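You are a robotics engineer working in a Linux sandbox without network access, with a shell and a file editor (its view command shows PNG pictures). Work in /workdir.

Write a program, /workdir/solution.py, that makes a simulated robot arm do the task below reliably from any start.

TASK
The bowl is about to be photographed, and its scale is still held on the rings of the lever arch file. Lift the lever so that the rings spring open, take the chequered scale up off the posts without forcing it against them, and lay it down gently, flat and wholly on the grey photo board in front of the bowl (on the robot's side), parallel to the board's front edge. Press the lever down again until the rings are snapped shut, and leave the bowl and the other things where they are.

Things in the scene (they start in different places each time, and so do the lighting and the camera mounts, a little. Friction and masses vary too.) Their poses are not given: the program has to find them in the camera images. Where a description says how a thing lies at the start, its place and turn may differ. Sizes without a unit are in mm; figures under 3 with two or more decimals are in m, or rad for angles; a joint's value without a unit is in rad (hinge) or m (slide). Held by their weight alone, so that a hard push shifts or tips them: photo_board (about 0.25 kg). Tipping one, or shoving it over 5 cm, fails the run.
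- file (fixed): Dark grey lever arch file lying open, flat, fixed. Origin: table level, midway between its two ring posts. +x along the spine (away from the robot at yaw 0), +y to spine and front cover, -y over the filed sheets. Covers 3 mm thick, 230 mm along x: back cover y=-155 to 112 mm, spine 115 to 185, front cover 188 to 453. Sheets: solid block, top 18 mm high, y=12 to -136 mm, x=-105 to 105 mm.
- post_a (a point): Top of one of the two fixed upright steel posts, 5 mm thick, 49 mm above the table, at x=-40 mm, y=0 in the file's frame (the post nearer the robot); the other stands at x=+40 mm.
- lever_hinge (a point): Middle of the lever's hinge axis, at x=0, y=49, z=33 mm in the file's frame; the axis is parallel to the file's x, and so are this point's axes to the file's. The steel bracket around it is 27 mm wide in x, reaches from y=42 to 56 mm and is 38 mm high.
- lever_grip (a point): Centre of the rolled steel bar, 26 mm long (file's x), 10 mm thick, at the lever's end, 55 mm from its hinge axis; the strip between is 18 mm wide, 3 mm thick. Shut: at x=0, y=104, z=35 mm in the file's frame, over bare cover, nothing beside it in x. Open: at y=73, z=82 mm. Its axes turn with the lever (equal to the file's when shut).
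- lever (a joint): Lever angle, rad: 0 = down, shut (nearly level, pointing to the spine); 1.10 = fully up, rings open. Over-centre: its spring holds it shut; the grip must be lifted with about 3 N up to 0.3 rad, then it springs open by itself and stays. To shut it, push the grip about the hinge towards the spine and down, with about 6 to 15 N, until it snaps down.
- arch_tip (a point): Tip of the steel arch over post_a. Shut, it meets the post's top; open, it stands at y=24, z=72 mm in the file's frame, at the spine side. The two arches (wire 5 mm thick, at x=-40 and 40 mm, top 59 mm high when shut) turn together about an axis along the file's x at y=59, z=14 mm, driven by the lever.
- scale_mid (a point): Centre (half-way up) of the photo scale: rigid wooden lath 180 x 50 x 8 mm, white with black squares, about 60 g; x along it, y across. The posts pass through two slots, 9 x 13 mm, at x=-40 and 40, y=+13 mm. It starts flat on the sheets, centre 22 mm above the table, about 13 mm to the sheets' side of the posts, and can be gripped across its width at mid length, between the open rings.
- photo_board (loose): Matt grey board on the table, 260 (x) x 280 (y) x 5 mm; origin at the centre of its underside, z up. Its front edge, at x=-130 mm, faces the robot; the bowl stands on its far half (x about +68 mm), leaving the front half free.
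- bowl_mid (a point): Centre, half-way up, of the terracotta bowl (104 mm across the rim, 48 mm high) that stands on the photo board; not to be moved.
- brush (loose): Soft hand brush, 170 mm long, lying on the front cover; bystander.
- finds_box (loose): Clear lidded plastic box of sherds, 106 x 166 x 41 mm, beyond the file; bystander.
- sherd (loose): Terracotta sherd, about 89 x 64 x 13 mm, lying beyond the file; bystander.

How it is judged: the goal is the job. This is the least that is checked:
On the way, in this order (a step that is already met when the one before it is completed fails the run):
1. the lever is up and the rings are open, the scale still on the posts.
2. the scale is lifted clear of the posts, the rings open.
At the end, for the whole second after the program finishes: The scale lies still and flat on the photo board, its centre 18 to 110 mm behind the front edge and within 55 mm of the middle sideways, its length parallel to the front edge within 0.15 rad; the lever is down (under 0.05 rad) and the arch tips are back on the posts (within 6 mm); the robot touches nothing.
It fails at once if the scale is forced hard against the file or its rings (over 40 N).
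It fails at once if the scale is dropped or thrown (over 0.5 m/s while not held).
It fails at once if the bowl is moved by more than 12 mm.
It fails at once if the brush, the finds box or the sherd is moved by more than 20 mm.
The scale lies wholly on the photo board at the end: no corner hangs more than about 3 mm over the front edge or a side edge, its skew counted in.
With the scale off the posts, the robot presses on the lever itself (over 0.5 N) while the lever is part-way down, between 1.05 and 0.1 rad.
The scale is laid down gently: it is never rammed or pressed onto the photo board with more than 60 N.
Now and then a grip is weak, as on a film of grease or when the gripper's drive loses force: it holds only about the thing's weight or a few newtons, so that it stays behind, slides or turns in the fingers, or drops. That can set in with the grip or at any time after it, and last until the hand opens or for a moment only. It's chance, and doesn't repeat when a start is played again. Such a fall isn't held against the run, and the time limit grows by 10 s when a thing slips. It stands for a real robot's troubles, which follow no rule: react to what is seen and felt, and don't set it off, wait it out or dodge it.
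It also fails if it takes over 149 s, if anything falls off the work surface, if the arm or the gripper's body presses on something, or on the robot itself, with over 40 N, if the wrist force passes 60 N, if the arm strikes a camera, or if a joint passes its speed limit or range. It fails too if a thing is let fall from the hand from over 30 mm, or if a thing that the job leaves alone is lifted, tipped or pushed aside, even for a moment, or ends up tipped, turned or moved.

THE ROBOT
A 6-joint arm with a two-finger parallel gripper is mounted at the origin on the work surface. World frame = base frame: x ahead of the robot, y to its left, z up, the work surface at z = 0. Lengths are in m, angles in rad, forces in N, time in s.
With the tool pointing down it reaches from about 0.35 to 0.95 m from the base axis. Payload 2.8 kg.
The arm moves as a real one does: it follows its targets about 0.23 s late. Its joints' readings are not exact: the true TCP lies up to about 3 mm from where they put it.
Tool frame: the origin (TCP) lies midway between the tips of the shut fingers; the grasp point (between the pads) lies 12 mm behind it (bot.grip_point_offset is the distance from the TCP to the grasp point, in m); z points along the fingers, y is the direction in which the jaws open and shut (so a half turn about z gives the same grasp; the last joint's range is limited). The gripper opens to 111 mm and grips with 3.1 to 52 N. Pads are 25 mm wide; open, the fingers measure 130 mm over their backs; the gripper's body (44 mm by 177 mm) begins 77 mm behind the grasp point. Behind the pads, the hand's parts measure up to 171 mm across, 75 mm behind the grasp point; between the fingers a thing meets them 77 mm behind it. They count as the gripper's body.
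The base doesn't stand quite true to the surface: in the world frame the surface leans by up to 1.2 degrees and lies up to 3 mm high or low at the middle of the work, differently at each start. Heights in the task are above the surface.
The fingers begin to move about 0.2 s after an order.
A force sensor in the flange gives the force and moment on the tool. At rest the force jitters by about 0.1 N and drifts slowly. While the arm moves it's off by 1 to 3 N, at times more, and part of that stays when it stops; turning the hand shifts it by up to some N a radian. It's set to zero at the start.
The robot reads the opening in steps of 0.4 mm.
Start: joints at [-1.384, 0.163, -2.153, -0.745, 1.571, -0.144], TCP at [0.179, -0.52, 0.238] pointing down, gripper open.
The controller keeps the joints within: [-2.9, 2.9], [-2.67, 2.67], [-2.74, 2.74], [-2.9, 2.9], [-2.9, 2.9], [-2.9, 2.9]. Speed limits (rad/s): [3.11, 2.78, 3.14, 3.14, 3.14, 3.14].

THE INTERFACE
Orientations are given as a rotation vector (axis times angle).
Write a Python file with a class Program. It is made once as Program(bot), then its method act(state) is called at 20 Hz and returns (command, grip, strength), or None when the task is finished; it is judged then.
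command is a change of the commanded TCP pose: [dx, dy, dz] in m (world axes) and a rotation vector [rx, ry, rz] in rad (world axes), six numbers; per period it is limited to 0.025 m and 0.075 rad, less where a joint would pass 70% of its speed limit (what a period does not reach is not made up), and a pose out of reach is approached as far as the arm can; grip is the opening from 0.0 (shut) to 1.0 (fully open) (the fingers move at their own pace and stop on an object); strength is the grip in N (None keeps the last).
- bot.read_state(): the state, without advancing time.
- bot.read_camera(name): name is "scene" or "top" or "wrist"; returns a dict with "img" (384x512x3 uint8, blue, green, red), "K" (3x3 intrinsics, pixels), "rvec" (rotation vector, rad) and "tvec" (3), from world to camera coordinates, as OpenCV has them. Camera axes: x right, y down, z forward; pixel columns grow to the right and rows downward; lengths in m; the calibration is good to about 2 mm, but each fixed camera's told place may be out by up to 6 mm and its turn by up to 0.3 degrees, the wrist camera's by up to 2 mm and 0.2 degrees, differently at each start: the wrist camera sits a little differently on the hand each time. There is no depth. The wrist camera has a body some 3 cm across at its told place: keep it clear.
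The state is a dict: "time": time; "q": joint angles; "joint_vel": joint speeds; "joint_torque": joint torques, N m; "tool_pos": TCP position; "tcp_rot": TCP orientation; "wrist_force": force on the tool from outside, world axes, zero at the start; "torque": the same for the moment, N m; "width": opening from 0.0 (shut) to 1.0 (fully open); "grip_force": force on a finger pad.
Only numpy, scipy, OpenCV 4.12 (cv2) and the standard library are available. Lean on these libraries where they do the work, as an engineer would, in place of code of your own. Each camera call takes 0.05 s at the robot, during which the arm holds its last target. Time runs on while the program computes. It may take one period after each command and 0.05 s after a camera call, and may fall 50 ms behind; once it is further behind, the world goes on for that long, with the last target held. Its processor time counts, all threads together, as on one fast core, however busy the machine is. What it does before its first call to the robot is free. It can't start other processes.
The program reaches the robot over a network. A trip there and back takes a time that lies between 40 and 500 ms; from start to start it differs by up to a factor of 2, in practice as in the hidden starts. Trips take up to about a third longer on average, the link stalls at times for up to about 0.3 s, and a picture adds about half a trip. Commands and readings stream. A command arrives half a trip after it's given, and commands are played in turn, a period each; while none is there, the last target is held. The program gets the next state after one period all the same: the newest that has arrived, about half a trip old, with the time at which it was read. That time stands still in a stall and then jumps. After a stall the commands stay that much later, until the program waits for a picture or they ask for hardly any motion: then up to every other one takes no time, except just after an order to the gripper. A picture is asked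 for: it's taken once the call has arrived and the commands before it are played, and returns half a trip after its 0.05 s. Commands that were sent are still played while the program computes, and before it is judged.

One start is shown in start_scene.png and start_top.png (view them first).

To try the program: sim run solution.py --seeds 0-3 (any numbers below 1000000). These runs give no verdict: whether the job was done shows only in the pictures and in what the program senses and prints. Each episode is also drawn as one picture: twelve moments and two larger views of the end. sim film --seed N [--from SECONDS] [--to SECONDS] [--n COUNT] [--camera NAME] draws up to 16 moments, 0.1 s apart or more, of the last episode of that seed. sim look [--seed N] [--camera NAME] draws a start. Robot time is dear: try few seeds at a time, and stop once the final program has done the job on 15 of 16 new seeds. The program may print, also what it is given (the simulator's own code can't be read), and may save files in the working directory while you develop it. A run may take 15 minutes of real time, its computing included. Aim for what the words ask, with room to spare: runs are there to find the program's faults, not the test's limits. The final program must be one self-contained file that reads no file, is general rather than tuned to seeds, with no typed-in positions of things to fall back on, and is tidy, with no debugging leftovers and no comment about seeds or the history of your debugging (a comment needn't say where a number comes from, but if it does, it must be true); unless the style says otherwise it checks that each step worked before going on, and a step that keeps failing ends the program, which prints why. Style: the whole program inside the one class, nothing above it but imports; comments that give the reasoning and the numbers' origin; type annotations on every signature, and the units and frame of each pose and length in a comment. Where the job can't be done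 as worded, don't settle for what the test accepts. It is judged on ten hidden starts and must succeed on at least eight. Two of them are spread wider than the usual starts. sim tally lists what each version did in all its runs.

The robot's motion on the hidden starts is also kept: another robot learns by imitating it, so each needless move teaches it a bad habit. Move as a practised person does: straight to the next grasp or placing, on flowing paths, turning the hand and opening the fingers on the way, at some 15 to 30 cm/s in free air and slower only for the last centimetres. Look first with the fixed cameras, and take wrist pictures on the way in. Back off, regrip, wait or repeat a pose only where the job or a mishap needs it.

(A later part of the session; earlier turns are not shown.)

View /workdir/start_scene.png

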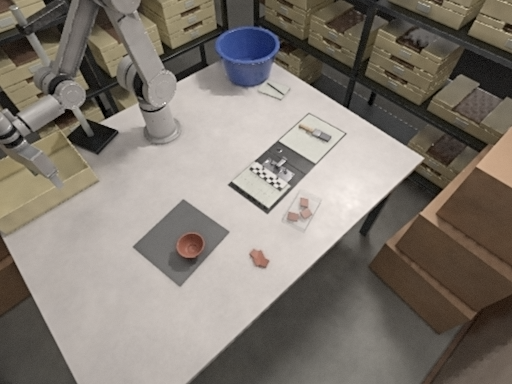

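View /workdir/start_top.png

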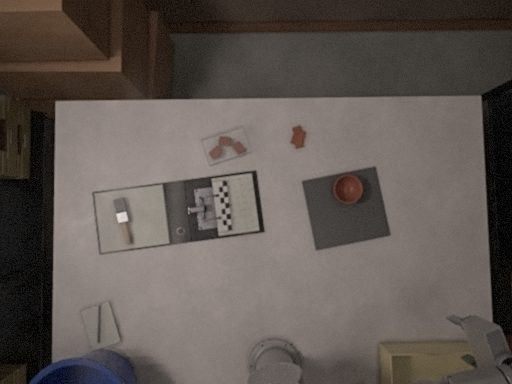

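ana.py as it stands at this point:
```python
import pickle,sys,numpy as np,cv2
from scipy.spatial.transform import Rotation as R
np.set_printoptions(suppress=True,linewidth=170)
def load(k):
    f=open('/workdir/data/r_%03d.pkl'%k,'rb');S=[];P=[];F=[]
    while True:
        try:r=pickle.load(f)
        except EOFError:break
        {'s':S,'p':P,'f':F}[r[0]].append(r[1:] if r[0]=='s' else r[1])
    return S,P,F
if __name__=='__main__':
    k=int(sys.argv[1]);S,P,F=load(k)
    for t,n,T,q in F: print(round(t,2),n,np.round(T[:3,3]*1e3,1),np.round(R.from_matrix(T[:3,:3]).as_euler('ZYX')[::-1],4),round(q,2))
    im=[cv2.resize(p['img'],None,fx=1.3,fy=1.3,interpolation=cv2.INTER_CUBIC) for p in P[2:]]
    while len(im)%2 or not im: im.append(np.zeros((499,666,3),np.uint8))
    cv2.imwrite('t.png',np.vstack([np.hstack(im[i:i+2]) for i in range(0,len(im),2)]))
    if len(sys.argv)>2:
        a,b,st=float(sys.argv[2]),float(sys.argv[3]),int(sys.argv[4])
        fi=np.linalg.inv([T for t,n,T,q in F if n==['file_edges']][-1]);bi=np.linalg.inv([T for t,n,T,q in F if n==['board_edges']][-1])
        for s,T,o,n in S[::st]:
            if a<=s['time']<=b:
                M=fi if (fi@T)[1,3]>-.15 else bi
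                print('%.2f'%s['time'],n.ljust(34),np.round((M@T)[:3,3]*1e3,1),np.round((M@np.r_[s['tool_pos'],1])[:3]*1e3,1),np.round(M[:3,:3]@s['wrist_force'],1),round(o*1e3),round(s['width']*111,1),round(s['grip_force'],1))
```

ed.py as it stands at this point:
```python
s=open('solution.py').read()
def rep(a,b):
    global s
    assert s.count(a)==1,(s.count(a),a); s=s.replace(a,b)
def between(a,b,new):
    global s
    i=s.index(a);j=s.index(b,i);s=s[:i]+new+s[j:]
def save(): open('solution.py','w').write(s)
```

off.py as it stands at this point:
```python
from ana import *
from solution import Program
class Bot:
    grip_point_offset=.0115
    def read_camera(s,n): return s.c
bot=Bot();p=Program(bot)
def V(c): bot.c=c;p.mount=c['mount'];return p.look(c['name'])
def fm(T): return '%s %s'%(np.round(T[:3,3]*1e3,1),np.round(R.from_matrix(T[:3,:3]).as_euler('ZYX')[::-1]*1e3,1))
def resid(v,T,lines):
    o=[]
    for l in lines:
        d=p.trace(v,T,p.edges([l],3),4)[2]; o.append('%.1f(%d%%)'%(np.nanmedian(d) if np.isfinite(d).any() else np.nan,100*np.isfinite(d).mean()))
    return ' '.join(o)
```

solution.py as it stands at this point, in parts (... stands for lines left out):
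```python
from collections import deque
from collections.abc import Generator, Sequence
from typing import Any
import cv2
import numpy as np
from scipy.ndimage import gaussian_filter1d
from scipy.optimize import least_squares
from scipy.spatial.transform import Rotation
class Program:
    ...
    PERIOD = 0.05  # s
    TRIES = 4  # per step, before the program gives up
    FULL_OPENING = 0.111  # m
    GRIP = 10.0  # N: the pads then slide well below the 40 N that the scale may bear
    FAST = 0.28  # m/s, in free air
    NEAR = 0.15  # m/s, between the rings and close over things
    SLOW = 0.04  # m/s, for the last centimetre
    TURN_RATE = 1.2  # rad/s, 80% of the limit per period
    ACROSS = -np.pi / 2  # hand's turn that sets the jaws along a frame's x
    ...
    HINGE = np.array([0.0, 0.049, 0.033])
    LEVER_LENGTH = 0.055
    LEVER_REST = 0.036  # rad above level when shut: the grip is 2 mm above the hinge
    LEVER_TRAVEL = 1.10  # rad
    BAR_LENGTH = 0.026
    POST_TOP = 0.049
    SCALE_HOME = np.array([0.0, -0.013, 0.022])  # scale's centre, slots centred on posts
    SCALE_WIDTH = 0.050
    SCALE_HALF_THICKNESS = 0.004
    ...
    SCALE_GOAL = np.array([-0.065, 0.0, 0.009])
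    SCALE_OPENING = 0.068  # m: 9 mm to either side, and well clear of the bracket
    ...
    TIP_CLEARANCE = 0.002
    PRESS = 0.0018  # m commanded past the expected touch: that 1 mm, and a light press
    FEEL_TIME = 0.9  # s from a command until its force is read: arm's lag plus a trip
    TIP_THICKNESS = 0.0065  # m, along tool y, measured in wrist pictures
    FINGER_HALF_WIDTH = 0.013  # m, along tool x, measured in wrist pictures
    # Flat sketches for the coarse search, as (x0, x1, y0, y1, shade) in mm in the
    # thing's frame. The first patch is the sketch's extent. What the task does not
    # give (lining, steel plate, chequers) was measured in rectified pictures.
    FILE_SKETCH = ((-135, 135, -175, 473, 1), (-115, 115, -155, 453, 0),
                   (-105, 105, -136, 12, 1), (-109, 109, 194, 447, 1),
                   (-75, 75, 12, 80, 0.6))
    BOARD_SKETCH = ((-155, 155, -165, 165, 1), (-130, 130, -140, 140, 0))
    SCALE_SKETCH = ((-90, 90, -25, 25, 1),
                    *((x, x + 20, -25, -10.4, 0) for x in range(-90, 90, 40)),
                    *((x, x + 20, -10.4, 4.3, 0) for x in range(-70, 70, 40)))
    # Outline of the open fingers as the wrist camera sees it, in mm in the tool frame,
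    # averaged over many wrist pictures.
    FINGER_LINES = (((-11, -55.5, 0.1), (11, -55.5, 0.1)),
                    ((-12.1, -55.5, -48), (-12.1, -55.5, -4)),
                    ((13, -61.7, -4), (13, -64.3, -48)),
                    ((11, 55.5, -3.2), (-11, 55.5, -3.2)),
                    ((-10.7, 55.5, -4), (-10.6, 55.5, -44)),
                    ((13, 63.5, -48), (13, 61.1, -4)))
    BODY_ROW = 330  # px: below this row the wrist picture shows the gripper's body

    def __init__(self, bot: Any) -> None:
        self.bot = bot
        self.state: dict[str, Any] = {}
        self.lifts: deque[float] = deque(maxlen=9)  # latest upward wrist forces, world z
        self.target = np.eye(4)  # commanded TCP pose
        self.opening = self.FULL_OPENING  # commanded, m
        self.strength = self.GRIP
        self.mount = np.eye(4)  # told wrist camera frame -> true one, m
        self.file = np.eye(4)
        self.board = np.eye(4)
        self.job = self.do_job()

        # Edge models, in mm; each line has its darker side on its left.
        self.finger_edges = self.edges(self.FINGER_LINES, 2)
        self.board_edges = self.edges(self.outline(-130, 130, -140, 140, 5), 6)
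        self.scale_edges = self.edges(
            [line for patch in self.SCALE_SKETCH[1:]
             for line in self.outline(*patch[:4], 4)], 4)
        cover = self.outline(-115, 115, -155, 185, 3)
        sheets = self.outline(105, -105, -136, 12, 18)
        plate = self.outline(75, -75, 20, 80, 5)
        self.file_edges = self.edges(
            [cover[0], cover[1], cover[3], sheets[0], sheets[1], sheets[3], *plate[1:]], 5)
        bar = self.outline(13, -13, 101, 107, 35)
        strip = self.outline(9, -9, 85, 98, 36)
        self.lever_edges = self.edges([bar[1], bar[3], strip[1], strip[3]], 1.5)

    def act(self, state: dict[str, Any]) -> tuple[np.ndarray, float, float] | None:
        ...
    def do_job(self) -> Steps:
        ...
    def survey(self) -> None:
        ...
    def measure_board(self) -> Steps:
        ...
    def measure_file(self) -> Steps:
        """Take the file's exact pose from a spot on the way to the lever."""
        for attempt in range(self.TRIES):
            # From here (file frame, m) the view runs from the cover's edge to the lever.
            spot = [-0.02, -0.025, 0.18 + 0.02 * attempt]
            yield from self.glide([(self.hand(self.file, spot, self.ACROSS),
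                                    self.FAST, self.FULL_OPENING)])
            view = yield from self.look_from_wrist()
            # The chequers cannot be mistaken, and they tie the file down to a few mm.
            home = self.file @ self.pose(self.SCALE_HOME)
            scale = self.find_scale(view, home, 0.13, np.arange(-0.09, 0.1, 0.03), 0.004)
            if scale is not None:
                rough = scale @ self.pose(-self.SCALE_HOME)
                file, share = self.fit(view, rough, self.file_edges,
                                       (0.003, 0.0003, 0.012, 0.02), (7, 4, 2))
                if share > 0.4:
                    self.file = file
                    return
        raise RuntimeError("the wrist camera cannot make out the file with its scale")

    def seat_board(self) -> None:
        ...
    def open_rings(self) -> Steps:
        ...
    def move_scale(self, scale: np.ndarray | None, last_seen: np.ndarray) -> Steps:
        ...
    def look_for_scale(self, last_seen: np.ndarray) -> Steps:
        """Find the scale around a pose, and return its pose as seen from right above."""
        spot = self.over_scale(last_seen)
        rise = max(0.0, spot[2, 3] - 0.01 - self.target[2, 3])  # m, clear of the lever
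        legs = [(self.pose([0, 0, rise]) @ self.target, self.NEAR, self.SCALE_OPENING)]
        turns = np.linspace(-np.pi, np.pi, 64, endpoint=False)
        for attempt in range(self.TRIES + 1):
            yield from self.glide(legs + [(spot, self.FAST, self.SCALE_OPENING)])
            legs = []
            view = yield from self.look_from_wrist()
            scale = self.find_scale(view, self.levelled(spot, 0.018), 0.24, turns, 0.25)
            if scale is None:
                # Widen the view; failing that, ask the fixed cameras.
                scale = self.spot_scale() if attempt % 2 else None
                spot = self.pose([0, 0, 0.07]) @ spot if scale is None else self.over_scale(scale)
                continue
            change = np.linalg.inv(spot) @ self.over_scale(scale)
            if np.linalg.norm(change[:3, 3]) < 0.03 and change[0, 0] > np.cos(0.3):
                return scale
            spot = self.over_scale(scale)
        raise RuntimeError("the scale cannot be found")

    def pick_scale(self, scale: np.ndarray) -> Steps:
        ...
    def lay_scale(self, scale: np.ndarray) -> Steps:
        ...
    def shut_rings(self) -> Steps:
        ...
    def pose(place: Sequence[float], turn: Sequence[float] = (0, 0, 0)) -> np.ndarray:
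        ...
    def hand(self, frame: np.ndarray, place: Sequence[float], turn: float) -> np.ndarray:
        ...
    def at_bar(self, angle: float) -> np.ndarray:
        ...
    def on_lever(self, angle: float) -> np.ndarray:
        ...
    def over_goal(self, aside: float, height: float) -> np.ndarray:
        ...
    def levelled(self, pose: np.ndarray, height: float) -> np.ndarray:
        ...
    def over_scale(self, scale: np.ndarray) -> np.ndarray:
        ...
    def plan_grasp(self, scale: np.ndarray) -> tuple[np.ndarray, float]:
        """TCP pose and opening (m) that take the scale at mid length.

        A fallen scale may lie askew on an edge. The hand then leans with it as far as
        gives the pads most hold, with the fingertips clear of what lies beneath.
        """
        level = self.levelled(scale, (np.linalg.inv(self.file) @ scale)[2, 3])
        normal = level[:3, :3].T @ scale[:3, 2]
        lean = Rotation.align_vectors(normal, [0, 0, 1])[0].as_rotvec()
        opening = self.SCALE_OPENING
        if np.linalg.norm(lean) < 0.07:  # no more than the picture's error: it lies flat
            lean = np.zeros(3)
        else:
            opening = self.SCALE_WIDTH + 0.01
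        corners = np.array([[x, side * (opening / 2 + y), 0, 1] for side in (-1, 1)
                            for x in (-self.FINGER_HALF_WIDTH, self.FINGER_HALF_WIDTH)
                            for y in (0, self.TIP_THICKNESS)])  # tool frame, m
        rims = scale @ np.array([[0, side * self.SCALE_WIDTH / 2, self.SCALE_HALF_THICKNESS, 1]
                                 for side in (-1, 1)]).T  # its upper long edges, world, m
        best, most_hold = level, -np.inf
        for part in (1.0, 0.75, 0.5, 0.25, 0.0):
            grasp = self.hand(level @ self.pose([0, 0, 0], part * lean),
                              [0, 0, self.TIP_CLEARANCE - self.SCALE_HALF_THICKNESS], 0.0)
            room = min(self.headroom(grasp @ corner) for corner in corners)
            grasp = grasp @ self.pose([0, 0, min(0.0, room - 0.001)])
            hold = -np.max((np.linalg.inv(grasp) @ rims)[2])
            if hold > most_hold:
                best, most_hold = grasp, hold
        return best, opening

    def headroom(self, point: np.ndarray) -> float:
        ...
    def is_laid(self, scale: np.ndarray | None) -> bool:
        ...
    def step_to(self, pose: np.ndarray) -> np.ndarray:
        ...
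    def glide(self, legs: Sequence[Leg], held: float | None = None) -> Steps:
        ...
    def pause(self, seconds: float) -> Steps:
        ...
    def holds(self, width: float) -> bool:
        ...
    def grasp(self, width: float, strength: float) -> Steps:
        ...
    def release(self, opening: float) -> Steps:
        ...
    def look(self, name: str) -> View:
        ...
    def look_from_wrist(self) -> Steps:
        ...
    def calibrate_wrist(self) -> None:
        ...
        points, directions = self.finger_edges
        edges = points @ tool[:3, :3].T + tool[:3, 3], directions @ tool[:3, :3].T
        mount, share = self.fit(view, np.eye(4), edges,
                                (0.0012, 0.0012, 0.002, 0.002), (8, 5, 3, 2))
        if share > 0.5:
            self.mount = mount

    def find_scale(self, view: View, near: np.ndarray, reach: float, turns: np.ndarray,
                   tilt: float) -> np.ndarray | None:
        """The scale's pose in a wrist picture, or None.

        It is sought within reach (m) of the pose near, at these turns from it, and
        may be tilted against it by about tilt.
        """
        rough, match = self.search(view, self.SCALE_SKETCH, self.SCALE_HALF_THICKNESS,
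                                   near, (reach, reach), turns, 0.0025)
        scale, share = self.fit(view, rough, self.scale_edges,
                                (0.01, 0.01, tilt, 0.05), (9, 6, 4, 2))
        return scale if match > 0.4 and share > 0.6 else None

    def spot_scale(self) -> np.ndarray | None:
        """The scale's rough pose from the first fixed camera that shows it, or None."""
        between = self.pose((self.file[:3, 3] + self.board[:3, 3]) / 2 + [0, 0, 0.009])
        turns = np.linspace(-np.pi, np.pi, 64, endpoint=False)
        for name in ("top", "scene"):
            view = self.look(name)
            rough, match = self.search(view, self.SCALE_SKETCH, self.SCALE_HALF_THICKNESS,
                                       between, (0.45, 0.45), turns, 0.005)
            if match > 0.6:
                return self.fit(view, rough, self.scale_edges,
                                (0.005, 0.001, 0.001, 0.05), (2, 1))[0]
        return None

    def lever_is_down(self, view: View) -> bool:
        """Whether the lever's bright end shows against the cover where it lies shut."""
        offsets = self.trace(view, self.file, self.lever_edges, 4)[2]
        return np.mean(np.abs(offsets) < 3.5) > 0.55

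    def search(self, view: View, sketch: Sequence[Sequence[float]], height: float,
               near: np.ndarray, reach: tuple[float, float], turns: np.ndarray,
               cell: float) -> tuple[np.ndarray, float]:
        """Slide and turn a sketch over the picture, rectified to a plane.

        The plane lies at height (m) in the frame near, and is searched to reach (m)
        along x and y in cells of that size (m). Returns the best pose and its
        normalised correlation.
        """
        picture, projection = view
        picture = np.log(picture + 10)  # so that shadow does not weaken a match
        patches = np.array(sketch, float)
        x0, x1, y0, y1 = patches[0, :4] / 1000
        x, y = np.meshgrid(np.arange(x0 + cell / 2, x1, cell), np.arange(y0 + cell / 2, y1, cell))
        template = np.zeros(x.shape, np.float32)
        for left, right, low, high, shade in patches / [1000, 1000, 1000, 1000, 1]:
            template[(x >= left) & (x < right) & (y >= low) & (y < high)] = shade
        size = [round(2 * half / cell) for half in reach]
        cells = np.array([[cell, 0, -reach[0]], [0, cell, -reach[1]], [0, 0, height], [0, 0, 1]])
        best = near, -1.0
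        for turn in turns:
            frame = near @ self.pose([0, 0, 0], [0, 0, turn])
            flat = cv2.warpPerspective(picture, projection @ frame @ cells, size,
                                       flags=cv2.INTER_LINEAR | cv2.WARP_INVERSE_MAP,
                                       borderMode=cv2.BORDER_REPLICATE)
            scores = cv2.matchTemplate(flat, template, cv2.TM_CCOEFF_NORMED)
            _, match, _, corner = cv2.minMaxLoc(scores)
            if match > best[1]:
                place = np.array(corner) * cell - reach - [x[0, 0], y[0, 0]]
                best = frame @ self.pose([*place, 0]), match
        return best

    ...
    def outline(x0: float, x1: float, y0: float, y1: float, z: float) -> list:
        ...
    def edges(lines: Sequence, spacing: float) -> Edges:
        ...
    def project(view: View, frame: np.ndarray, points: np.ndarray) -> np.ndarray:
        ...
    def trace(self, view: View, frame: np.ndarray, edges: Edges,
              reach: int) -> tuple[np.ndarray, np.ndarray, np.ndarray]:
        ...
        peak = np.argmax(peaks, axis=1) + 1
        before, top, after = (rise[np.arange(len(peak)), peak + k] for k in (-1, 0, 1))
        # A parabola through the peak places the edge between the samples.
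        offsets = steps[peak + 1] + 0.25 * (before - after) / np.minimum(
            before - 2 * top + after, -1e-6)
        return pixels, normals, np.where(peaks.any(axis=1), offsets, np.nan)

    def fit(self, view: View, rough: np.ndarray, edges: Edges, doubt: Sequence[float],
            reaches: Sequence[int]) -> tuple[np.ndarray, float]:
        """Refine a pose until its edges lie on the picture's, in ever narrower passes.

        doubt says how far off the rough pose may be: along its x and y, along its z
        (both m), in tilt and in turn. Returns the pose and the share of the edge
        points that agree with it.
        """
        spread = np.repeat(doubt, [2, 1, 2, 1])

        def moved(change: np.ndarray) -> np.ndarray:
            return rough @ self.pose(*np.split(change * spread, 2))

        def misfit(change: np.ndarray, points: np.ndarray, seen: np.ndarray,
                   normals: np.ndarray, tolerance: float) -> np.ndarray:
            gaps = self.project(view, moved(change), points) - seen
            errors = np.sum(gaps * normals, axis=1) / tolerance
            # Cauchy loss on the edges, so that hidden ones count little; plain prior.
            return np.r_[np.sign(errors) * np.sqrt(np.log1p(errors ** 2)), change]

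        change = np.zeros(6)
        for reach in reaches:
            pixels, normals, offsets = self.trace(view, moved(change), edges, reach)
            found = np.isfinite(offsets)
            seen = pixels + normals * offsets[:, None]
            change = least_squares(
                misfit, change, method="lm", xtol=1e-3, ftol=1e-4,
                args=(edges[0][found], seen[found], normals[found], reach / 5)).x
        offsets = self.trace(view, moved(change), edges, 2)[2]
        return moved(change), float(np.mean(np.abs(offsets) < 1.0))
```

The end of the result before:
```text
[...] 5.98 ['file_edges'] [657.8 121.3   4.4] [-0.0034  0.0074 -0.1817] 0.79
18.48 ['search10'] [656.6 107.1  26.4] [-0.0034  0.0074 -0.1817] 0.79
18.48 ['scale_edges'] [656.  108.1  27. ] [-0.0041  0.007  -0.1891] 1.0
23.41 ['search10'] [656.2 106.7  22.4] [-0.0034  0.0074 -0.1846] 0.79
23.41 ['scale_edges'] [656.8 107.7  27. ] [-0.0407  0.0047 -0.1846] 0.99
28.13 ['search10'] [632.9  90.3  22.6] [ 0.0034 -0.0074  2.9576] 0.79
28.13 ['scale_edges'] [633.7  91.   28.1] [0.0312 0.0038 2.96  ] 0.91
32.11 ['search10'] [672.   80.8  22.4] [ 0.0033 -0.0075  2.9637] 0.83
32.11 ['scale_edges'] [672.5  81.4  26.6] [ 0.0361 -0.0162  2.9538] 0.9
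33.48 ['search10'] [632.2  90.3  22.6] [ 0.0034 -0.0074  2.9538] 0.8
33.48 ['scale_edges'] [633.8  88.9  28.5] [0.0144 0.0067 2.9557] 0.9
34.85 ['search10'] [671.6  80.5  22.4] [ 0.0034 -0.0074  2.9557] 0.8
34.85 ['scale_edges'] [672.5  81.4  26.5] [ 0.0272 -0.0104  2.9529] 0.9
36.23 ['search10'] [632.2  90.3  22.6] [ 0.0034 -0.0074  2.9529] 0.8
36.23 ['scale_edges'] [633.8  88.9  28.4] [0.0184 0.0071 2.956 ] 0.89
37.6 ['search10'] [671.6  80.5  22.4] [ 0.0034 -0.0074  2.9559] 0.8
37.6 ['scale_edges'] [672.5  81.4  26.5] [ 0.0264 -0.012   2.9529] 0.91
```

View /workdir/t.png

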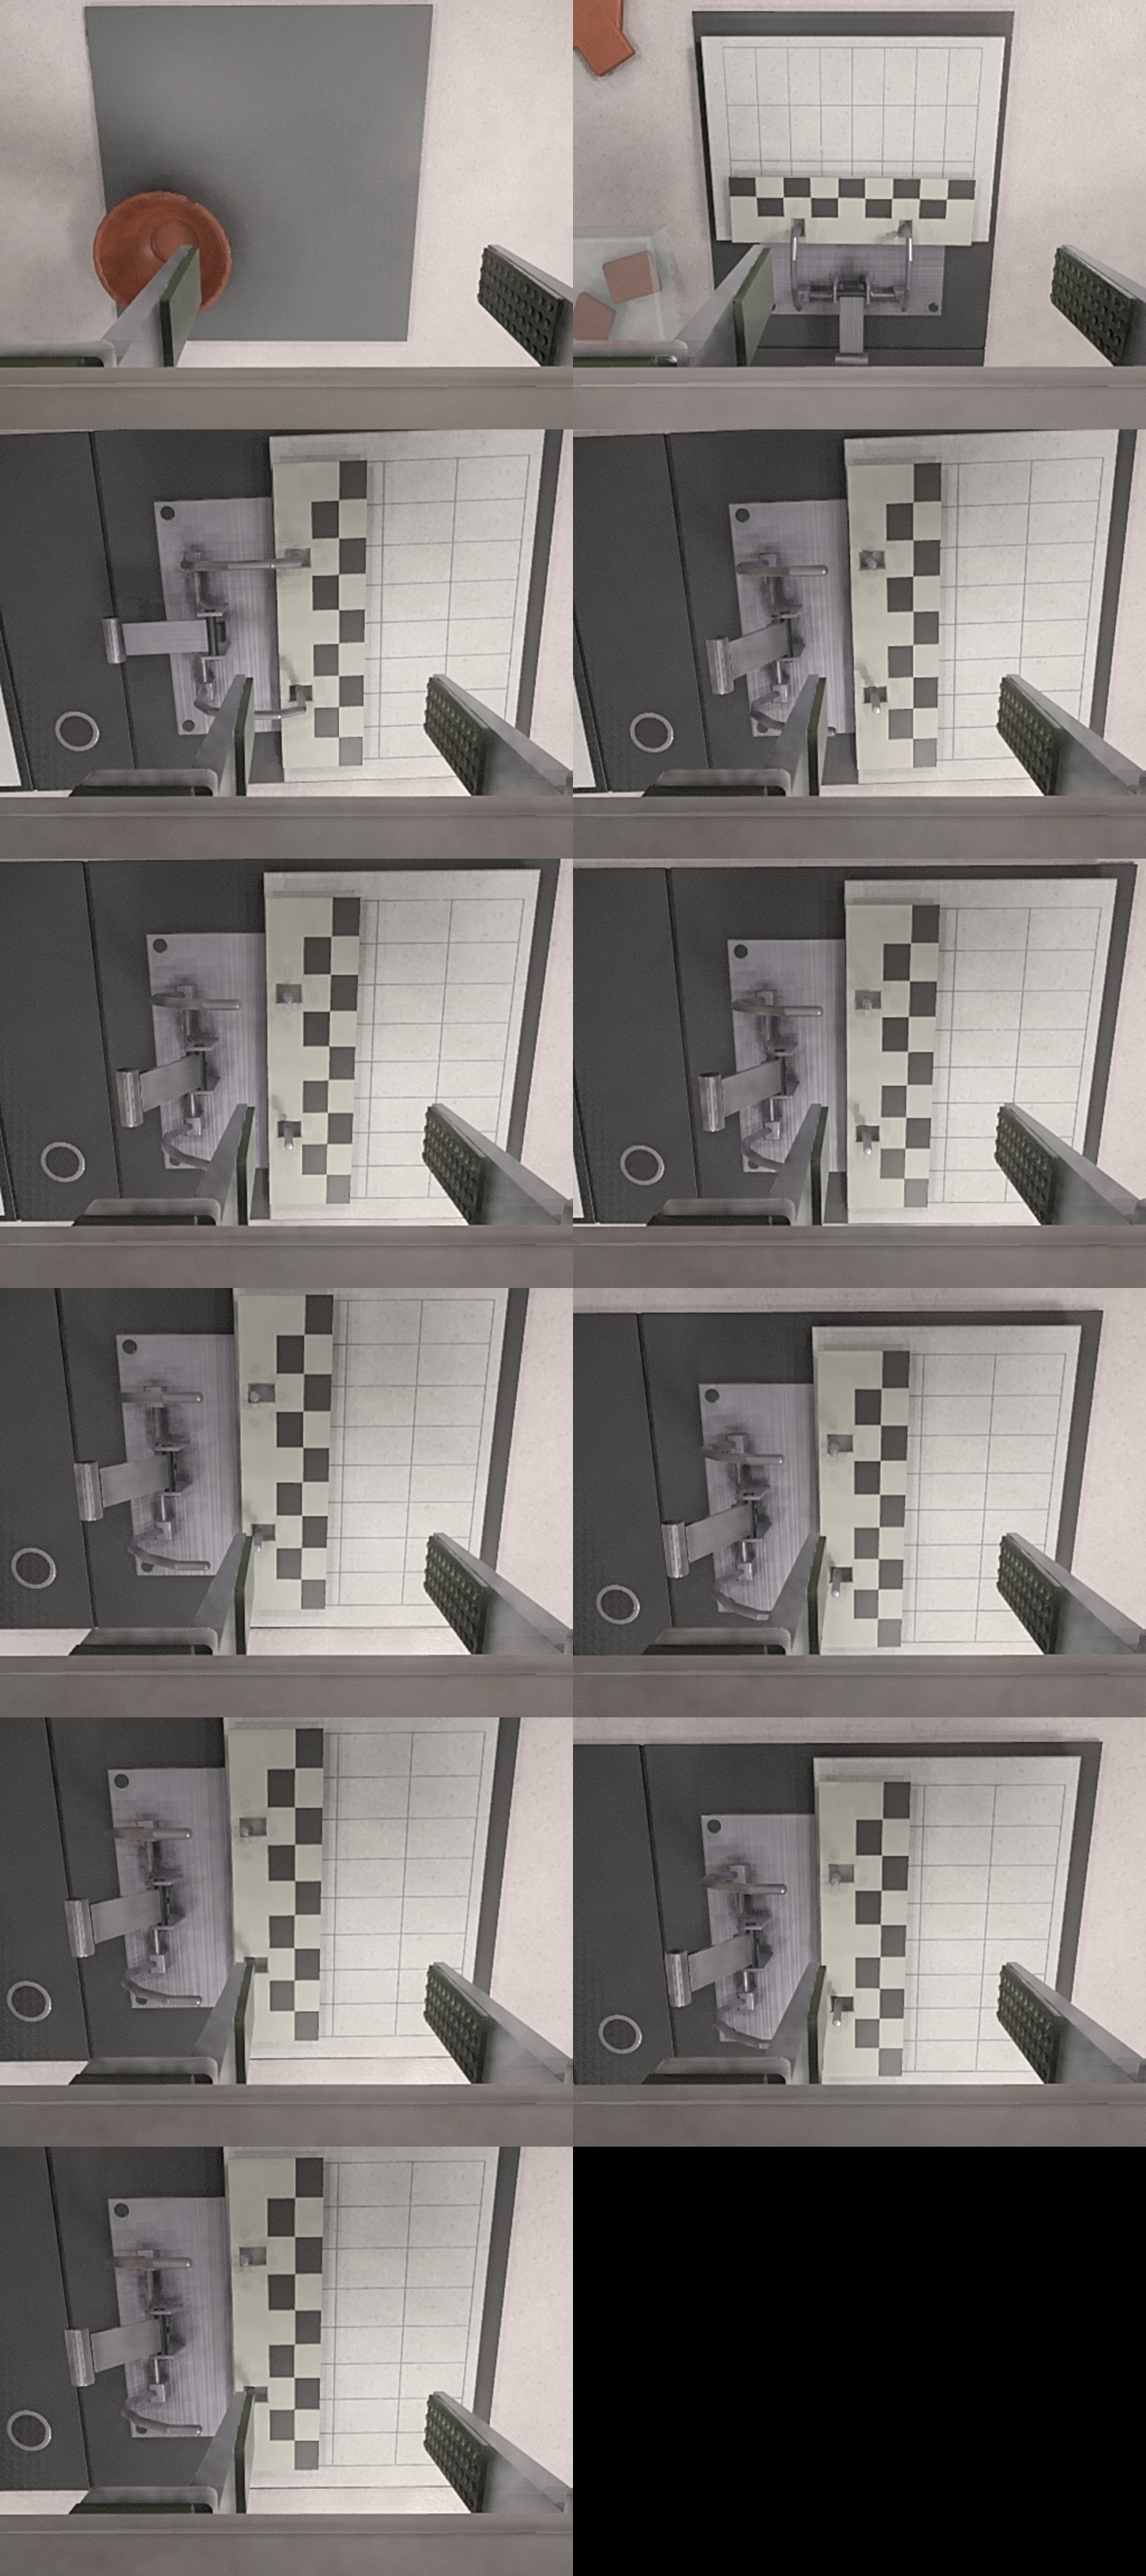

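```bash
cd /workdir; python3 ana.py 5 20.5 31.5 2 | tail -n +25
```

```text
20.51 move_scale/pick_scale/grasp        [  0.4 -13.5  20.6] [ -3.  -14.7  49.8] [ 4.9 -1.   0.8] 0 67.9 0.0
20.61 move_scale/pick_scale/grasp        [  0.4 -13.5  20.6] [ -2.2 -14.6  38.6] [ 4.7 -0.9  0.4] 0 67.9 0.0
20.71 move_scale/pick_scale/grasp        [  0.4 -13.5  20.6] [ -1.3 -14.3  31.3] [ 4.5 -1.6  0.7] 0 67.9 0.0
20.81 move_scale/pick_scale/grasp        [  0.4 -13.5  20.6] [ -0.3 -14.1  27.1] [ 4.7 -1.8  0.8] 0 67.9 0.0
20.91 move_scale/pick_scale/grasp        [  0.4 -13.5  20.6] [  0.3 -14.   24.5] [ 4.4 -1.1  0.5] 0 67.9 0.0
21.01 move_scale/pick_scale/grasp        [  0.4 -13.5  20.6] [  0.5 -13.9  23. ] [ 3.9 -0.4 -0.1] 0 67.9 0.0
21.11 move_scale/pick_scale/grasp        [  0.4 -13.5  20.6] [  0.7 -13.9  22.3] [ 3.8 -0.6  0.6] 0 67.5 0.0
21.21 move_scale/pick_scale/grasp        [  0.4 -13.5  20.6] [  0.7 -13.9  22. ] [ 3.9 -0.9  0.7] 0 58.7 0.0
21.31 move_scale/lay_scale/glide         [  0.4 -13.5  20.7] [  0.8 -13.8  21.8] [ 3.8 -1.4  2.5] 0 49.9 10.0
21.41 move_scale/lay_scale/glide         [  0.4 -13.4  21.4] [  0.9 -13.8  21.8] [ 2.8 -1.   3.5] 0 49.9 10.0
21.51 move_scale/lay_scale/glide         [  0.3 -13.4  23.2] [  0.9 -13.7  21.8] [ 2.4 -0.7  4.9] 0 49.9 10.0
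21.61 move_scale/lay_scale/glide         [  0.2 -13.3  25.6] [  1.  -13.7  21.8] [ 1.5 -1.2  6.7] 0 49.9 10.0
21.71 move_scale/lay_scale/glide         [  0.2 -13.2  28.1] [  1.  -13.7  21.8] [ 1.8 -1.   6.8] 0 49.9 10.0
21.81 move_scale/lay_scale/glide         [  0.1 -13.1  30.8] [  1.  -13.7  21.8] [ 1.8 -1.1  6.9] 0 49.9 10.0
21.91 move_scale/lay_scale/glide         [  0.  -13.   34.2] [  1.  -13.7  21.8] [ 1.7 -1.2  6.8] 0 49.9 10.0
22.01 move_scale/lay_scale/glide         [  0.  -13.   38.6] [  1.  -13.7  21.8] [ 1.7 -0.9  6.7] 0 49.9 10.0
22.11 move_scale/lay_scale/glide         [  0.  -13.   43.6] [  1.  -13.7  21.8] [ 1.9 -0.9  6.6] 0 49.9 10.0
22.21 move_scale/lay_scale/glide         [  0.  -13.   48.6] [  1.  -13.7  21.8] [ 1.8 -0.9  6.8] 0 49.9 10.0
22.31 move_scale/lay_scale/glide         [  0.  -13.   53.6] [  1.  -13.7  21.9] [ 4.  -0.2 -0.7] 0 49.9 10.0
22.41 move_scale/lay_scale/glide         [  0.  -15.1  58.2] [  0.6 -13.8  23.5] [ 4.8 -0.  -0.6] 0 49.9 10.0
22.51 move_scale/lay_scale/glide         [ -0.7 -23.4  61.5] [  1.3 -13.7  28.3] [ 5.2 -0.4 -0.5] 0 50.3 0.0
22.61 move_scale/look_for_scale/glide    [ -2.1 -30.8  63. ] [  2.2 -13.5  33.8] [ 5.9 -0.6 -0.8] 68 56.7 0.0
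22.71 move_scale/look_for_scale/glide    [ -2.1 -30.8  67.4] [  2.7 -13.4  38.8] [ 5.5 -1.4  0.3] 68 57.9 0.0
22.81 move_scale/look_for_scale/glide    [ -2.2 -30.9  78. ] [  2.9 -13.3  43.7] [ 4.4 -0.4  0.8] 68 57.5 0.0
22.91 move_scale/look_for_scale/glide    [ -3.2 -28.1  92. ] [  1.9 -13.6  47.8] [ 6.2 -0.8 -0.2] 68 48.7 0.0
23.01 move_scale/look_for_scale/glide    [ -5.3 -21.6 103.3] [  1.1 -13.8  52.3] [ 5.   0.1 -0.2] 68 36.7 0.0
23.11 move_scale/look_for_scale/glide    [ -7.2 -15.4 108.9] [  0.3 -14.6  56.7] [ 4.6 -0.1 -0. ] 68 24.3 0.0
23.21 move_scale/look_for_scale/glide    [ -7.8 -13.4 110. ] [ -0.7 -20.4  60.2] [5.  0.6 0.7] 68 12.0 0.0
23.31 move_scale/look_for_scale/look_from_wrist/pause [ -7.8 -13.4 110. ] [ -1.3 -26.6  63. ] [ 4.6 -0.6 -0. ] 68 3.6 0.0
23.41 move_scale/pick_scale/glide        [ -7.7 -13.4 109.5] [ -2.  -29.6  66.5] [ 5.3 -0.6 -0.5] 68 12.4 0.0
24.28 move_scale/pick_scale/glide        [ -6.7 -13.5 105.2] [ -8.1 -14.2 109.5] [ 4.9 -0.9  0.2] 68 67.9 0.0
24.38 move_scale/pick_scale/glide        [ -4.3 -13.5  94.9] [ -7.8 -14.  110.3] [ 4.4 -0.3 -0.1] 68 67.9 0.0
24.48 move_scale/pick_scale/glide        [ -1.4 -13.6  80.7] [ -7.7 -13.9 110.6] [ 4.9 -0.6 -0.4] 68 67.9 0.0
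24.58 move_scale/pick_scale/glide        [  0.6 -13.6  66. ] [ -7.7 -13.9 110.6] [ 4.4 -0.5 -0.2] 68 67.9 0.0
24.68 move_scale/pick_scale/glide        [  1.3 -13.6  51.2] [ -7.7 -13.8 110.6] [ 4.9 -0.4 -0.2] 68 67.9 0.0
24.78 move_scale/pick_scale/glide        [  1.3 -13.6  38.7] [ -7.7 -13.8 110.6] [ 4.9 -0.7 -0.3] 68 67.9 0.0
24.88 move_scale/pick_scale/glide        [  1.3 -13.6  30.4] [ -7.5 -13.8 110.7] [ 4.8 -0.9 -0.5] 68 67.9 0.0
24.98 move_scale/pick_scale/glide        [  1.3 -13.6  25.6] [ -6.8 -13.6 110.1] [ 4.5 -1.4  0.4] 68 67.9 0.0
25.08 move_scale/pick_scale/glide        [  1.3 -13.6  22.4] [ -3.8 -12.9 103.9] [ 5.3 -1.7  0.3] 68 67.9 0.0
25.18 move_scale/pick_scale/glide        [  1.3 -13.6  20.9] [ -2.3 -12.5  89.5] [5.1 0.3 0.2] 68 67.9 0.0
25.28 move_scale/pick_scale/glide        [  1.3 -13.6  20.5] [ -1.7 -12.4  72.8] [ 5.5  0.6 -0.8] 68 67.9 0.0
25.38 move_scale/pick_scale/grasp        [  1.3 -13.6  20.5] [ -1.  -12.2  57.8] [ 5.  -0.5  0. ] 0 67.9 0.0
25.48 move_scale/pick_scale/grasp        [  1.3 -13.6  20.5] [ -0.7 -12.1  45. ] [ 4.2 -1.  -1.5] 0 67.9 0.0
25.58 move_scale/pick_scale/grasp        [  1.3 -13.6  20.5] [ -0.4 -12.   35.3] [ 5.4 -0.3 -0.1] 0 67.9 0.0
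25.68 move_scale/pick_scale/grasp        [  1.3 -13.6  20.5] [  0.  -11.9  29.3] [ 5.6 -0.1  0.1] 0 67.9 0.0
25.78 move_scale/pick_scale/grasp        [  1.3 -13.6  20.5] [  0.5 -11.8  25.8] [ 4.6 -0.9  0.6] 0 67.9 0.0
25.88 move_scale/pick_scale/grasp        [  1.3 -13.6  20.5] [  0.8 -11.9  23.7] [ 5.4 -0.8  0.7] 0 67.9 0.0
25.98 move_scale/pick_scale/grasp        [  1.3 -13.6  20.5] [  1.2 -12.8  22.6] [ 4.9 -0.   0.8] 0 67.9 0.0
26.08 move_scale/pick_scale/grasp        [  1.3 -13.6  20.5] [  1.5 -13.5  22.1] [5.1 0.  0.6] 0 63.9 0.0
26.18 move_scale/pick_scale/grasp        [  1.3 -13.6  20.5] [  1.6 -13.8  21.9] [ 5.5 -0.2  0.4] 0 52.7 0.0
26.28 move_scale/lay_scale/glide         [  1.3 -13.6  20.9] [  1.8 -13.8  21.8] [ 4.4 -0.   2.2] 0 49.9 10.0
26.38 move_scale/lay_scale/glide         [  1.2 -13.5  22.1] [  1.8 -13.8  21.8] [ 3.6 -0.1  3.4] 0 49.9 10.0
26.48 move_scale/lay_scale/glide         [  0.9 -13.4  24.3] [  1.7 -13.9  21.6] [ 4.7 -0.1  0. ] 0 49.9 1.3
26.58 move_scale/lay_scale/glide         [  0.6 -13.3  26.8] [  1.6 -13.9  21.3] [ 5.3 -0.1  0.1] 0 49.9 1.1
26.68 move_scale/lay_scale/glide         [  0.4 -13.2  29.3] [  1.6 -14.   21.2] [ 5.  -0.   0.2] 0 49.9 1.1
26.78 move_scale/lay_scale/glide         [  0.1 -13.1  32.2] [  1.6 -13.9  21.2] [ 5.  -0.2 -0.1] 0 49.9 1.1
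26.88 move_scale/lay_scale/glide         [  0.  -13.   36.1] [  1.6 -13.9  21.2] [ 4.9 -0.5  0.4] 0 49.9 1.1
26.98 move_scale/lay_scale/glide         [  0.  -13.   40.9] [  1.6 -14.   21.2] [ 4.9 -0.2  0.2] 0 49.9 1.1
27.08 move_scale/lay_scale/glide         [  0.  -13.   45.9] [  1.6 -13.9  21.2] [ 5.  -0.1  0.2] 0 49.9 1.1
27.18 move_scale/lay_scale/glide         [  0.  -13.   50.9] [  1.7 -13.9  21.5] [ 4.6  0.  -0.2] 0 49.9 1.1
27.28 move_scale/lay_scale/glide         [  0.  -13.5  55.8] [  1.8 -13.9  23.7] [ 4.2 -0.6 -0.1] 0 49.9 1.0
27.38 move_scale/look_for_scale/glide    [ -0.  -13.5  57.8] [  2.7 -13.7  28.4] [ 5.5 -0.2  0.2] 68 30.7 0.0
27.48 move_scale/look_for_scale/glide    [ -0.1 -13.5  65.3] [  3.5 -13.6  33.1] [ 5.3 -1.4 -0.7] 68 7.2 0.0
27.58 move_scale/look_for_scale/glide    [ -0.2 -13.6  78.3] [  2.4 -13.8  36.3] [ 4.4 -0.5  0.3] 68 0.8 0.0
27.68 move_scale/look_for_scale/glide    [ -1.9 -13.7  93.2] [  1.5 -14.1  39.9] [ 5.1 -1.4  0.5] 68 0.4 0.0
27.78 move_scale/look_for_scale/glide    [ -5.  -13.8 104.4] [  1.1 -14.2  44.5] [ 4.7 -0.8  0.4] 68 0.4 0.0
27.88 move_scale/look_for_scale/glide    [ -7.3 -13.8 109.4] [  0.9 -14.2  49.4] [ 4.7 -0.4  0.4] 68 0.4 0.0
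27.98 move_scale/look_for_scale/look_from_wrist/pause [ -7.8 -13.8 110. ] [  0.9 -14.2  54. ] [ 4.6 -0.7  0. ] 68 0.4 0.0
28.08 move_scale/look_for_scale/look_from_wrist/pause [ -7.8 -13.8 110. ] [  0.5 -14.3  57.5] [ 4.  -0.6 -0.8] 68 4.8 0.0
28.96 move_scale/pick_scale/glide        [ -8.3 -14.8 108.3] [ -7.9 -14.6 108.9] [ 4.3 -0.7  0.2] 68 67.9 0.0
29.06 move_scale/pick_scale/glide        [-10.  -18.2 101.8] [ -7.8 -14.4 109.8] [ 5.5 -0.3 -0.1] 68 67.9 0.0
29.16 move_scale/pick_scale/glide        [-13.1 -24.1  90.7] [ -7.7 -14.3 110.4] [ 5.2  0.3 -0. ] 68 67.9 0.0
29.26 move_scale/pick_scale/glide        [-16.2 -30.   77.5] [ -7.6 -14.2 110.6] [ 5.  -0.2 -0.6] 68 67.9 0.0
29.36 move_scale/pick_scale/glide        [-18.  -33.4  63.6] [ -7.6 -14.2 110.6] [ 5.1  0.1 -0.5] 68 67.9 0.0
29.46 move_scale/pick_scale/glide        [-18.4 -34.3  49.2] [ -7.6 -14.4 110.6] [ 5.1 -0.3 -0.5] 68 67.9 0.0
29.56 move_scale/pick_scale/glide        [-18.4 -34.3  37.4] [ -7.6 -14.4 110.6] [ 5.1 -0.2 -0.3] 68 67.9 0.0
29.66 move_scale/pick_scale/glide        [-18.4 -34.3  30.1] [ -9.4 -14.8 109.1] [ 5.8 -0.8 -0.9] 68 67.9 0.0
29.76 move_scale/pick_scale/glide        [-18.4 -34.3  25.7] [-10.4 -15.  107.8] [ 5.5 -1.7  1.1] 68 67.9 0.0
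29.86 move_scale/pick_scale/glide        [-18.4 -34.3  22.9] [-12.4 -17.9  99.7] [ 5.4 -1.   2. ] 68 67.9 0.0
29.96 move_scale/pick_scale/glide        [-18.4 -34.3  21.7] [-15.5 -23.4  86.4] [ 6.1 -1.1  0.9] 68 67.9 0.0
30.06 move_scale/pick_scale/glide        [-18.4 -34.3  21.5] [-17.4 -27.4  72.9] [ 5.3 -1.4  0.6] 68 67.9 0.0
30.16 move_scale/pick_scale/grasp        [-18.4 -34.3  21.5] [-18.5 -29.6  59.3] [ 4.1 -0.7  0.8] 0 67.9 0.0
30.26 move_scale/pick_scale/grasp        [-18.4 -34.3  21.5] [-19.3 -30.8  46.6] [ 5.3  0.4 -0.2] 0 67.9 0.0
30.36 move_scale/pick_scale/grasp        [-18.4 -34.3  21.5] [-19.4 -32.1  36.5] [ 4.6  1.3 -0.7] 0 67.9 0.0
30.46 move_scale/pick_scale/grasp        [-18.4 -34.3  21.5] [-19.5 -33.4  29.7] [ 5.5 -0.  -0.5] 0 67.9 0.0
30.56 move_scale/pick_scale/grasp        [-18.4 -34.3  21.5] [-19.4 -34.2  25.8] [ 5.1 -0.1  0.2] 0 67.9 0.0
30.66 move_scale/pick_scale/grasp        [-18.4 -34.3  21.5] [-18.3 -34.   25.4] [-19.3  -4.7  35.8] 0 67.9 17.9
30.76 move_scale/pick_scale/grasp        [-18.4 -34.3  21.5] [-18.1 -34.   25.4] [-26.   -6.3  39.3] 0 67.9 19.6
30.86 move_scale/pick_scale/grasp        [-18.4 -34.3  21.5] [-18.2 -32.3  25.3] [-9.4 12.3 21.1] 0 63.9 10.4
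30.96 move_scale/lay_scale/glide         [-18.4 -34.3  21.9] [-18.  -31.3  25.2] [ 2.4 14.1 16.6] 0 52.7 8.4
31.06 move_scale/look_for_scale/glide    [-18.4 -34.3  23.4] [-17.7 -31.3  25.3] [ 3.8 14.1 16.8] 68 40.7 8.7
31.16 move_scale/look_for_scale/glide    [-18.5 -34.3  27.8] [-17.6 -31.3  25.4] [ 4.8 14.3 17.5] 68 28.3 9.1
31.26 move_scale/look_for_scale/glide    [-18.6 -34.4  38.4] [-17.5 -31.4  25.5] [ 3.2 10.5 20. ] 68 17.2 11.0
31.36 move_scale/look_for_scale/glide    [-18.7 -34.4  52.9] [-17.5 -31.3  25.5] [ 3.4 10.6 20.4] 68 17.2 11.3
31.46 move_scale/look_for_scale/glide    [-18.8 -34.5  67.9] [-17.5 -31.3  25.5] [ 3.  10.5 20.3] 68 17.2 11.3
```

```bash
cd /workdir; python3 - <<'E'
from ed import *
between("    def find_scale","    def lever_is_down",'''    def find_scale(self, view: View, near: np.ndarray, reach: float, turns: np.ndarray,
                   tilt: float) -> np.ndarray | None:
        """The scale's pose in a wrist picture, or None.

        It is sought within reach (m) of the pose near, at these turns from it, and
        may be tilted against it by about tilt.
        """
        rough, match = self.search(view, self.SCALE_SKETCH, self.SCALE_HALF_THICKNESS,
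                                   near, (reach, reach), turns, 0.0025)
        scale, share = self.fit_scale(view, rough, (0.01, 0.01, tilt, 0.05), (9, 6, 4, 2))
        return scale if match > 0.4 and share > 0.6 else None

    def spot_scale(self) -> np.ndarray | None:
        """The scale's rough pose from the first fixed camera that shows it, or None."""
        between = self.pose((self.file[:3, 3] + self.board[:3, 3]) / 2 + [0, 0, 0.009])
        for name in ("top", "scene"):
            view = self.look(name)
            rough, match = self.search(view, self.SCALE_SKETCH, self.SCALE_HALF_THICKNESS,
                                       between, (0.45, 0.45), self.ALL_TURNS, 0.005)
            if match > 0.6:
                return self.fit_scale(view, rough, (0.005, 0.001, 0.001, 0.05), (2, 1))[0]
        return None

    def fit_scale(self, view: View, rough: np.ndarray, doubt: Sequence[float],
                  reaches: Sequence[int]) -> tuple[np.ndarray, float]:
        """As fit(), but also tells the scale's two ways round apart.

        Given a half turn and moved along by one square, eight of its nine black
        squares cover each other, so both such poses are tried against the picture.
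        """
        scale, _ = self.fit(view, rough, self.scale_edges, doubt, reaches)
        rivals = [scale] + [scale @ self.pose([x, 2 * self.ROW_LINE / 1000, 0], [0, 0, np.pi])
                            for x in (-0.02, 0.02)]
        shares = [self.agreement(view, rival, self.scale_edges, 1.0) for rival in rivals]
        return rivals[np.argmax(shares)], max(shares)

''')
between("        offsets = self.trace(view, self.file, self.lever_edges","    def search(",'''        return self.agreement(view, self.file, self.lever_edges, 3.5) > 0.55

''')
rep('''        offsets = self.trace(view, moved(change), edges, 2)[2]
        return moved(change), float(np.mean(np.abs(offsets) < 1.0))
''','''        return moved(change), self.agreement(view, moved(change), edges, 1.0)
''')
rep("    def fit(self",'''    def agreement(self, view: View, frame: np.ndarray, edges: Edges, tolerance: float) -> float:
        """Share of the edge points that have an edge of the picture within tolerance (px)."""
        offsets = self.trace(view, frame, edges, int(tolerance) + 1)[2]
        return float(np.mean(np.abs(offsets) < tolerance))

    def fit(self''')
rep("        turns = np.linspace(-np.pi, np.pi, 64, endpoint=False)\n","")
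rep("0.24, turns, 0.25)","0.24, self.ALL_TURNS, 0.25)")
rep("    BODY_ROW =","    ALL_TURNS = np.linspace(-np.pi, np.pi, 64, endpoint=False)\n    BODY_ROW =")
between("    SCALE_SKETCH =","    # Outline",'''    ROW_LINE = -10.4  # mm, scale y of the line between the two rows of chequers
    SCALE_SKETCH = ((-90, 90, -25, 25, 1),
                    *((x, x + 20, -25, -10.4, 0) for x in range(-90, 90, 40)),
                    *((x, x + 20, -10.4, 4.3, 0) for x in range(-70, 70, 40)))
''')
rep("< 0.07:  # no more","< 0.1:  # no more")
save()
E
cat > o3.py <<'E'
from off import *
for k in range(0,6):
    S,P,F=load(k);Fi=[T for t,n,T,q in F if n==['file_edges']][0];p.file=Fi
    for c in P[3:(5 if k<5 else 20)]:
        if c['name']!='wrist':continue
        v=V(c);home=Fi@p.pose(p.SCALE_HOME)
        T=p.find_scale(v,home,.11,np.array([0.]),.0005)
        T2=p.find_scale(v,p.levelled(c['target'],.018),.24,p.ALL_TURNS,.25)
        X,D=p.scale_edges;d=p.trace(v,T,p.scale_edges,3)[2];y=X[:,1]*1e3
        m=lambda w:np.round(np.nanmedian(d[w]),2)
        print(k,round(c['t']),fm(np.linalg.inv(Fi)@T),'|',fm(np.linalg.inv(Fi)@T2),m((abs(y+25)<.01)),m((abs(y+10.4)<.01)&(D[:,0]<0)),m((abs(y+10.4)<.01)&(D[:,0]>0)),m(abs(y-4.3)<.01),m(D[:,0]==0))
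E
python3 o3.py
```

```text
0 5 [  0.6 -10.3  21.6] [ 0.  -0.   6.8] | [  0.6 -10.3  21.7] [ 1.3 -4.5  5.8] -0.03 -0.42 -0.24 0.05 -0.25
0 11 [  0.3 -10.8  21.3] [-0.  0.  6.] | [  0.3 -10.8  21.3] [-2.4  0.2  6.1] -0.11 -0.52 -0.15 0.09 -0.37
1 6 [ -1.3 -12.8  21.9] [ 0.   0.  -6.4] | [ -1.3 -12.7  21.9] [ 5.7  4.2 -5.4] -0.01 -0.36 -0.24 0.06 -0.32
1 11 [ -1.7 -13.1  21.8] [-0.  -0.  -7.6] | [ -1.7 -13.3  21.4] [-39.8  -2.7  -7.1] 0.31 -0.31 -0.28 0.23 -0.39
2 6 [  0.3 -13.1  22. ] [ 0.   0.  -7.3] | [  0.3 -13.   22. ] [ 8.8  3.2 -6.5] -0.03 -0.29 -0.38 0.1 -0.26
2 12 [  0.4 -13.5  22.7] [-0.  -0.  -6.6] | [  0.5 -13.5  23. ] [-35.3  -8.5  -4.6] 0.31 -0.08 -0.1 0.53 -0.26
3 6 [ -0.2 -11.3  21.8] [ 0.  -0.  -8.2] | [ -0.2 -11.3  21.8] [-0.4 -0.1 -8.2] 0.02 -0.39 -0.38 0.04 -0.13
3 11 [ -0.2 -12.1  21.5] [-0.  -0.1 -9.9] | [ -0.1 -12.2  21.7] [-50.7 -15.4  -7.6] 0.56 -0.2 -0.31 0.24 -0.39
4 6 [ -0.6 -12.9  21.7] [-0.  -0.  -2.2] | [ -0.6 -12.9  21.7] [-2.5 -6.3 -3.6] -0.1 -0.36 -0.28 0.05 -0.23
4 11 [ -0.7 -13.5  21.7] [-0.  -0.1 -2.3] | [ -0.6 -13.5  21.9] [-24.9 -12.   -0.3] 0.05 -0.35 -0.27 0.26 -0.27
5 6 [  0.3 -13.1  22. ] [ 0.   0.  -7.3] | [  0.3 -13.   22. ] [ 8.8  3.2 -6.5] -0.03 -0.29 -0.38 0.1 -0.26
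5 12 [  0.4 -13.5  22.6] [-0.  -0.  -7.2] | [  0.6 -13.4  23.2] [-28.8 -10.4  -5.1] 0.26 -0.11 -0.19 0.47 -0.28
5 18 [  0.4 -13.5  22.6] [-0.  -0.  -7.5] | [  0.4 -13.5  22.4] [-36.5  -4.4  -5.8] 0.25 -0.11 -0.28 0.33 -0.27
5 23 [  1.3 -13.5  22.8] [-0.  -0.  -3.5] | [  1.3 -13.6  22.5] [-37.3  -2.7  -2.9] 0.28 -0.14 -0.23 0.31 -0.26
5 28 [  1.4 -13.6  22.5] [-0.  -0.1 -2.6] | [  1.6 -13.5  23.2] [-27.8 -11.2   0. ] 0.34 -0.09 -0.18 0.4 -0.28
5 32 [  1.7 -15.7  22.7] [-0.  -0.  -5.1] | [  1.7 -15.8  21.8] [-32.7   8.8  -6.1] 0.34 -0.17 -0.2 0.44 -0.27
5 33 [  1.8 -15.7  22.5] [-0.  -0.1 -5.7] | [  2.2 -15.6  23.9] [-11.  -14.2  -4.2] 0.29 -0.06 -0.14 0.41 -0.22
5 35 [  1.7 -15.7  22.4] [-0.  -0.  -6.4] | [  1.7 -15.8  21.8] [-23.7   3.   -7. ] 0.4 -0.12 -0.22 0.39 -0.3
5 36 [  1.8 -15.7  22.5] [-0.  -0.1 -5.7] | [  2.1 -15.6  23.8] [-15.1 -14.5  -4. ] 0.33 -0.1 -0.27 0.44 -0.25
5 38 [  1.8 -15.7  22.4] [-0.  -0.  -6.2] | [  1.7 -15.8  21.8] [-23.    4.6  -7. ] 0.39 -0.14 -0.24 0.36 -0.27
```

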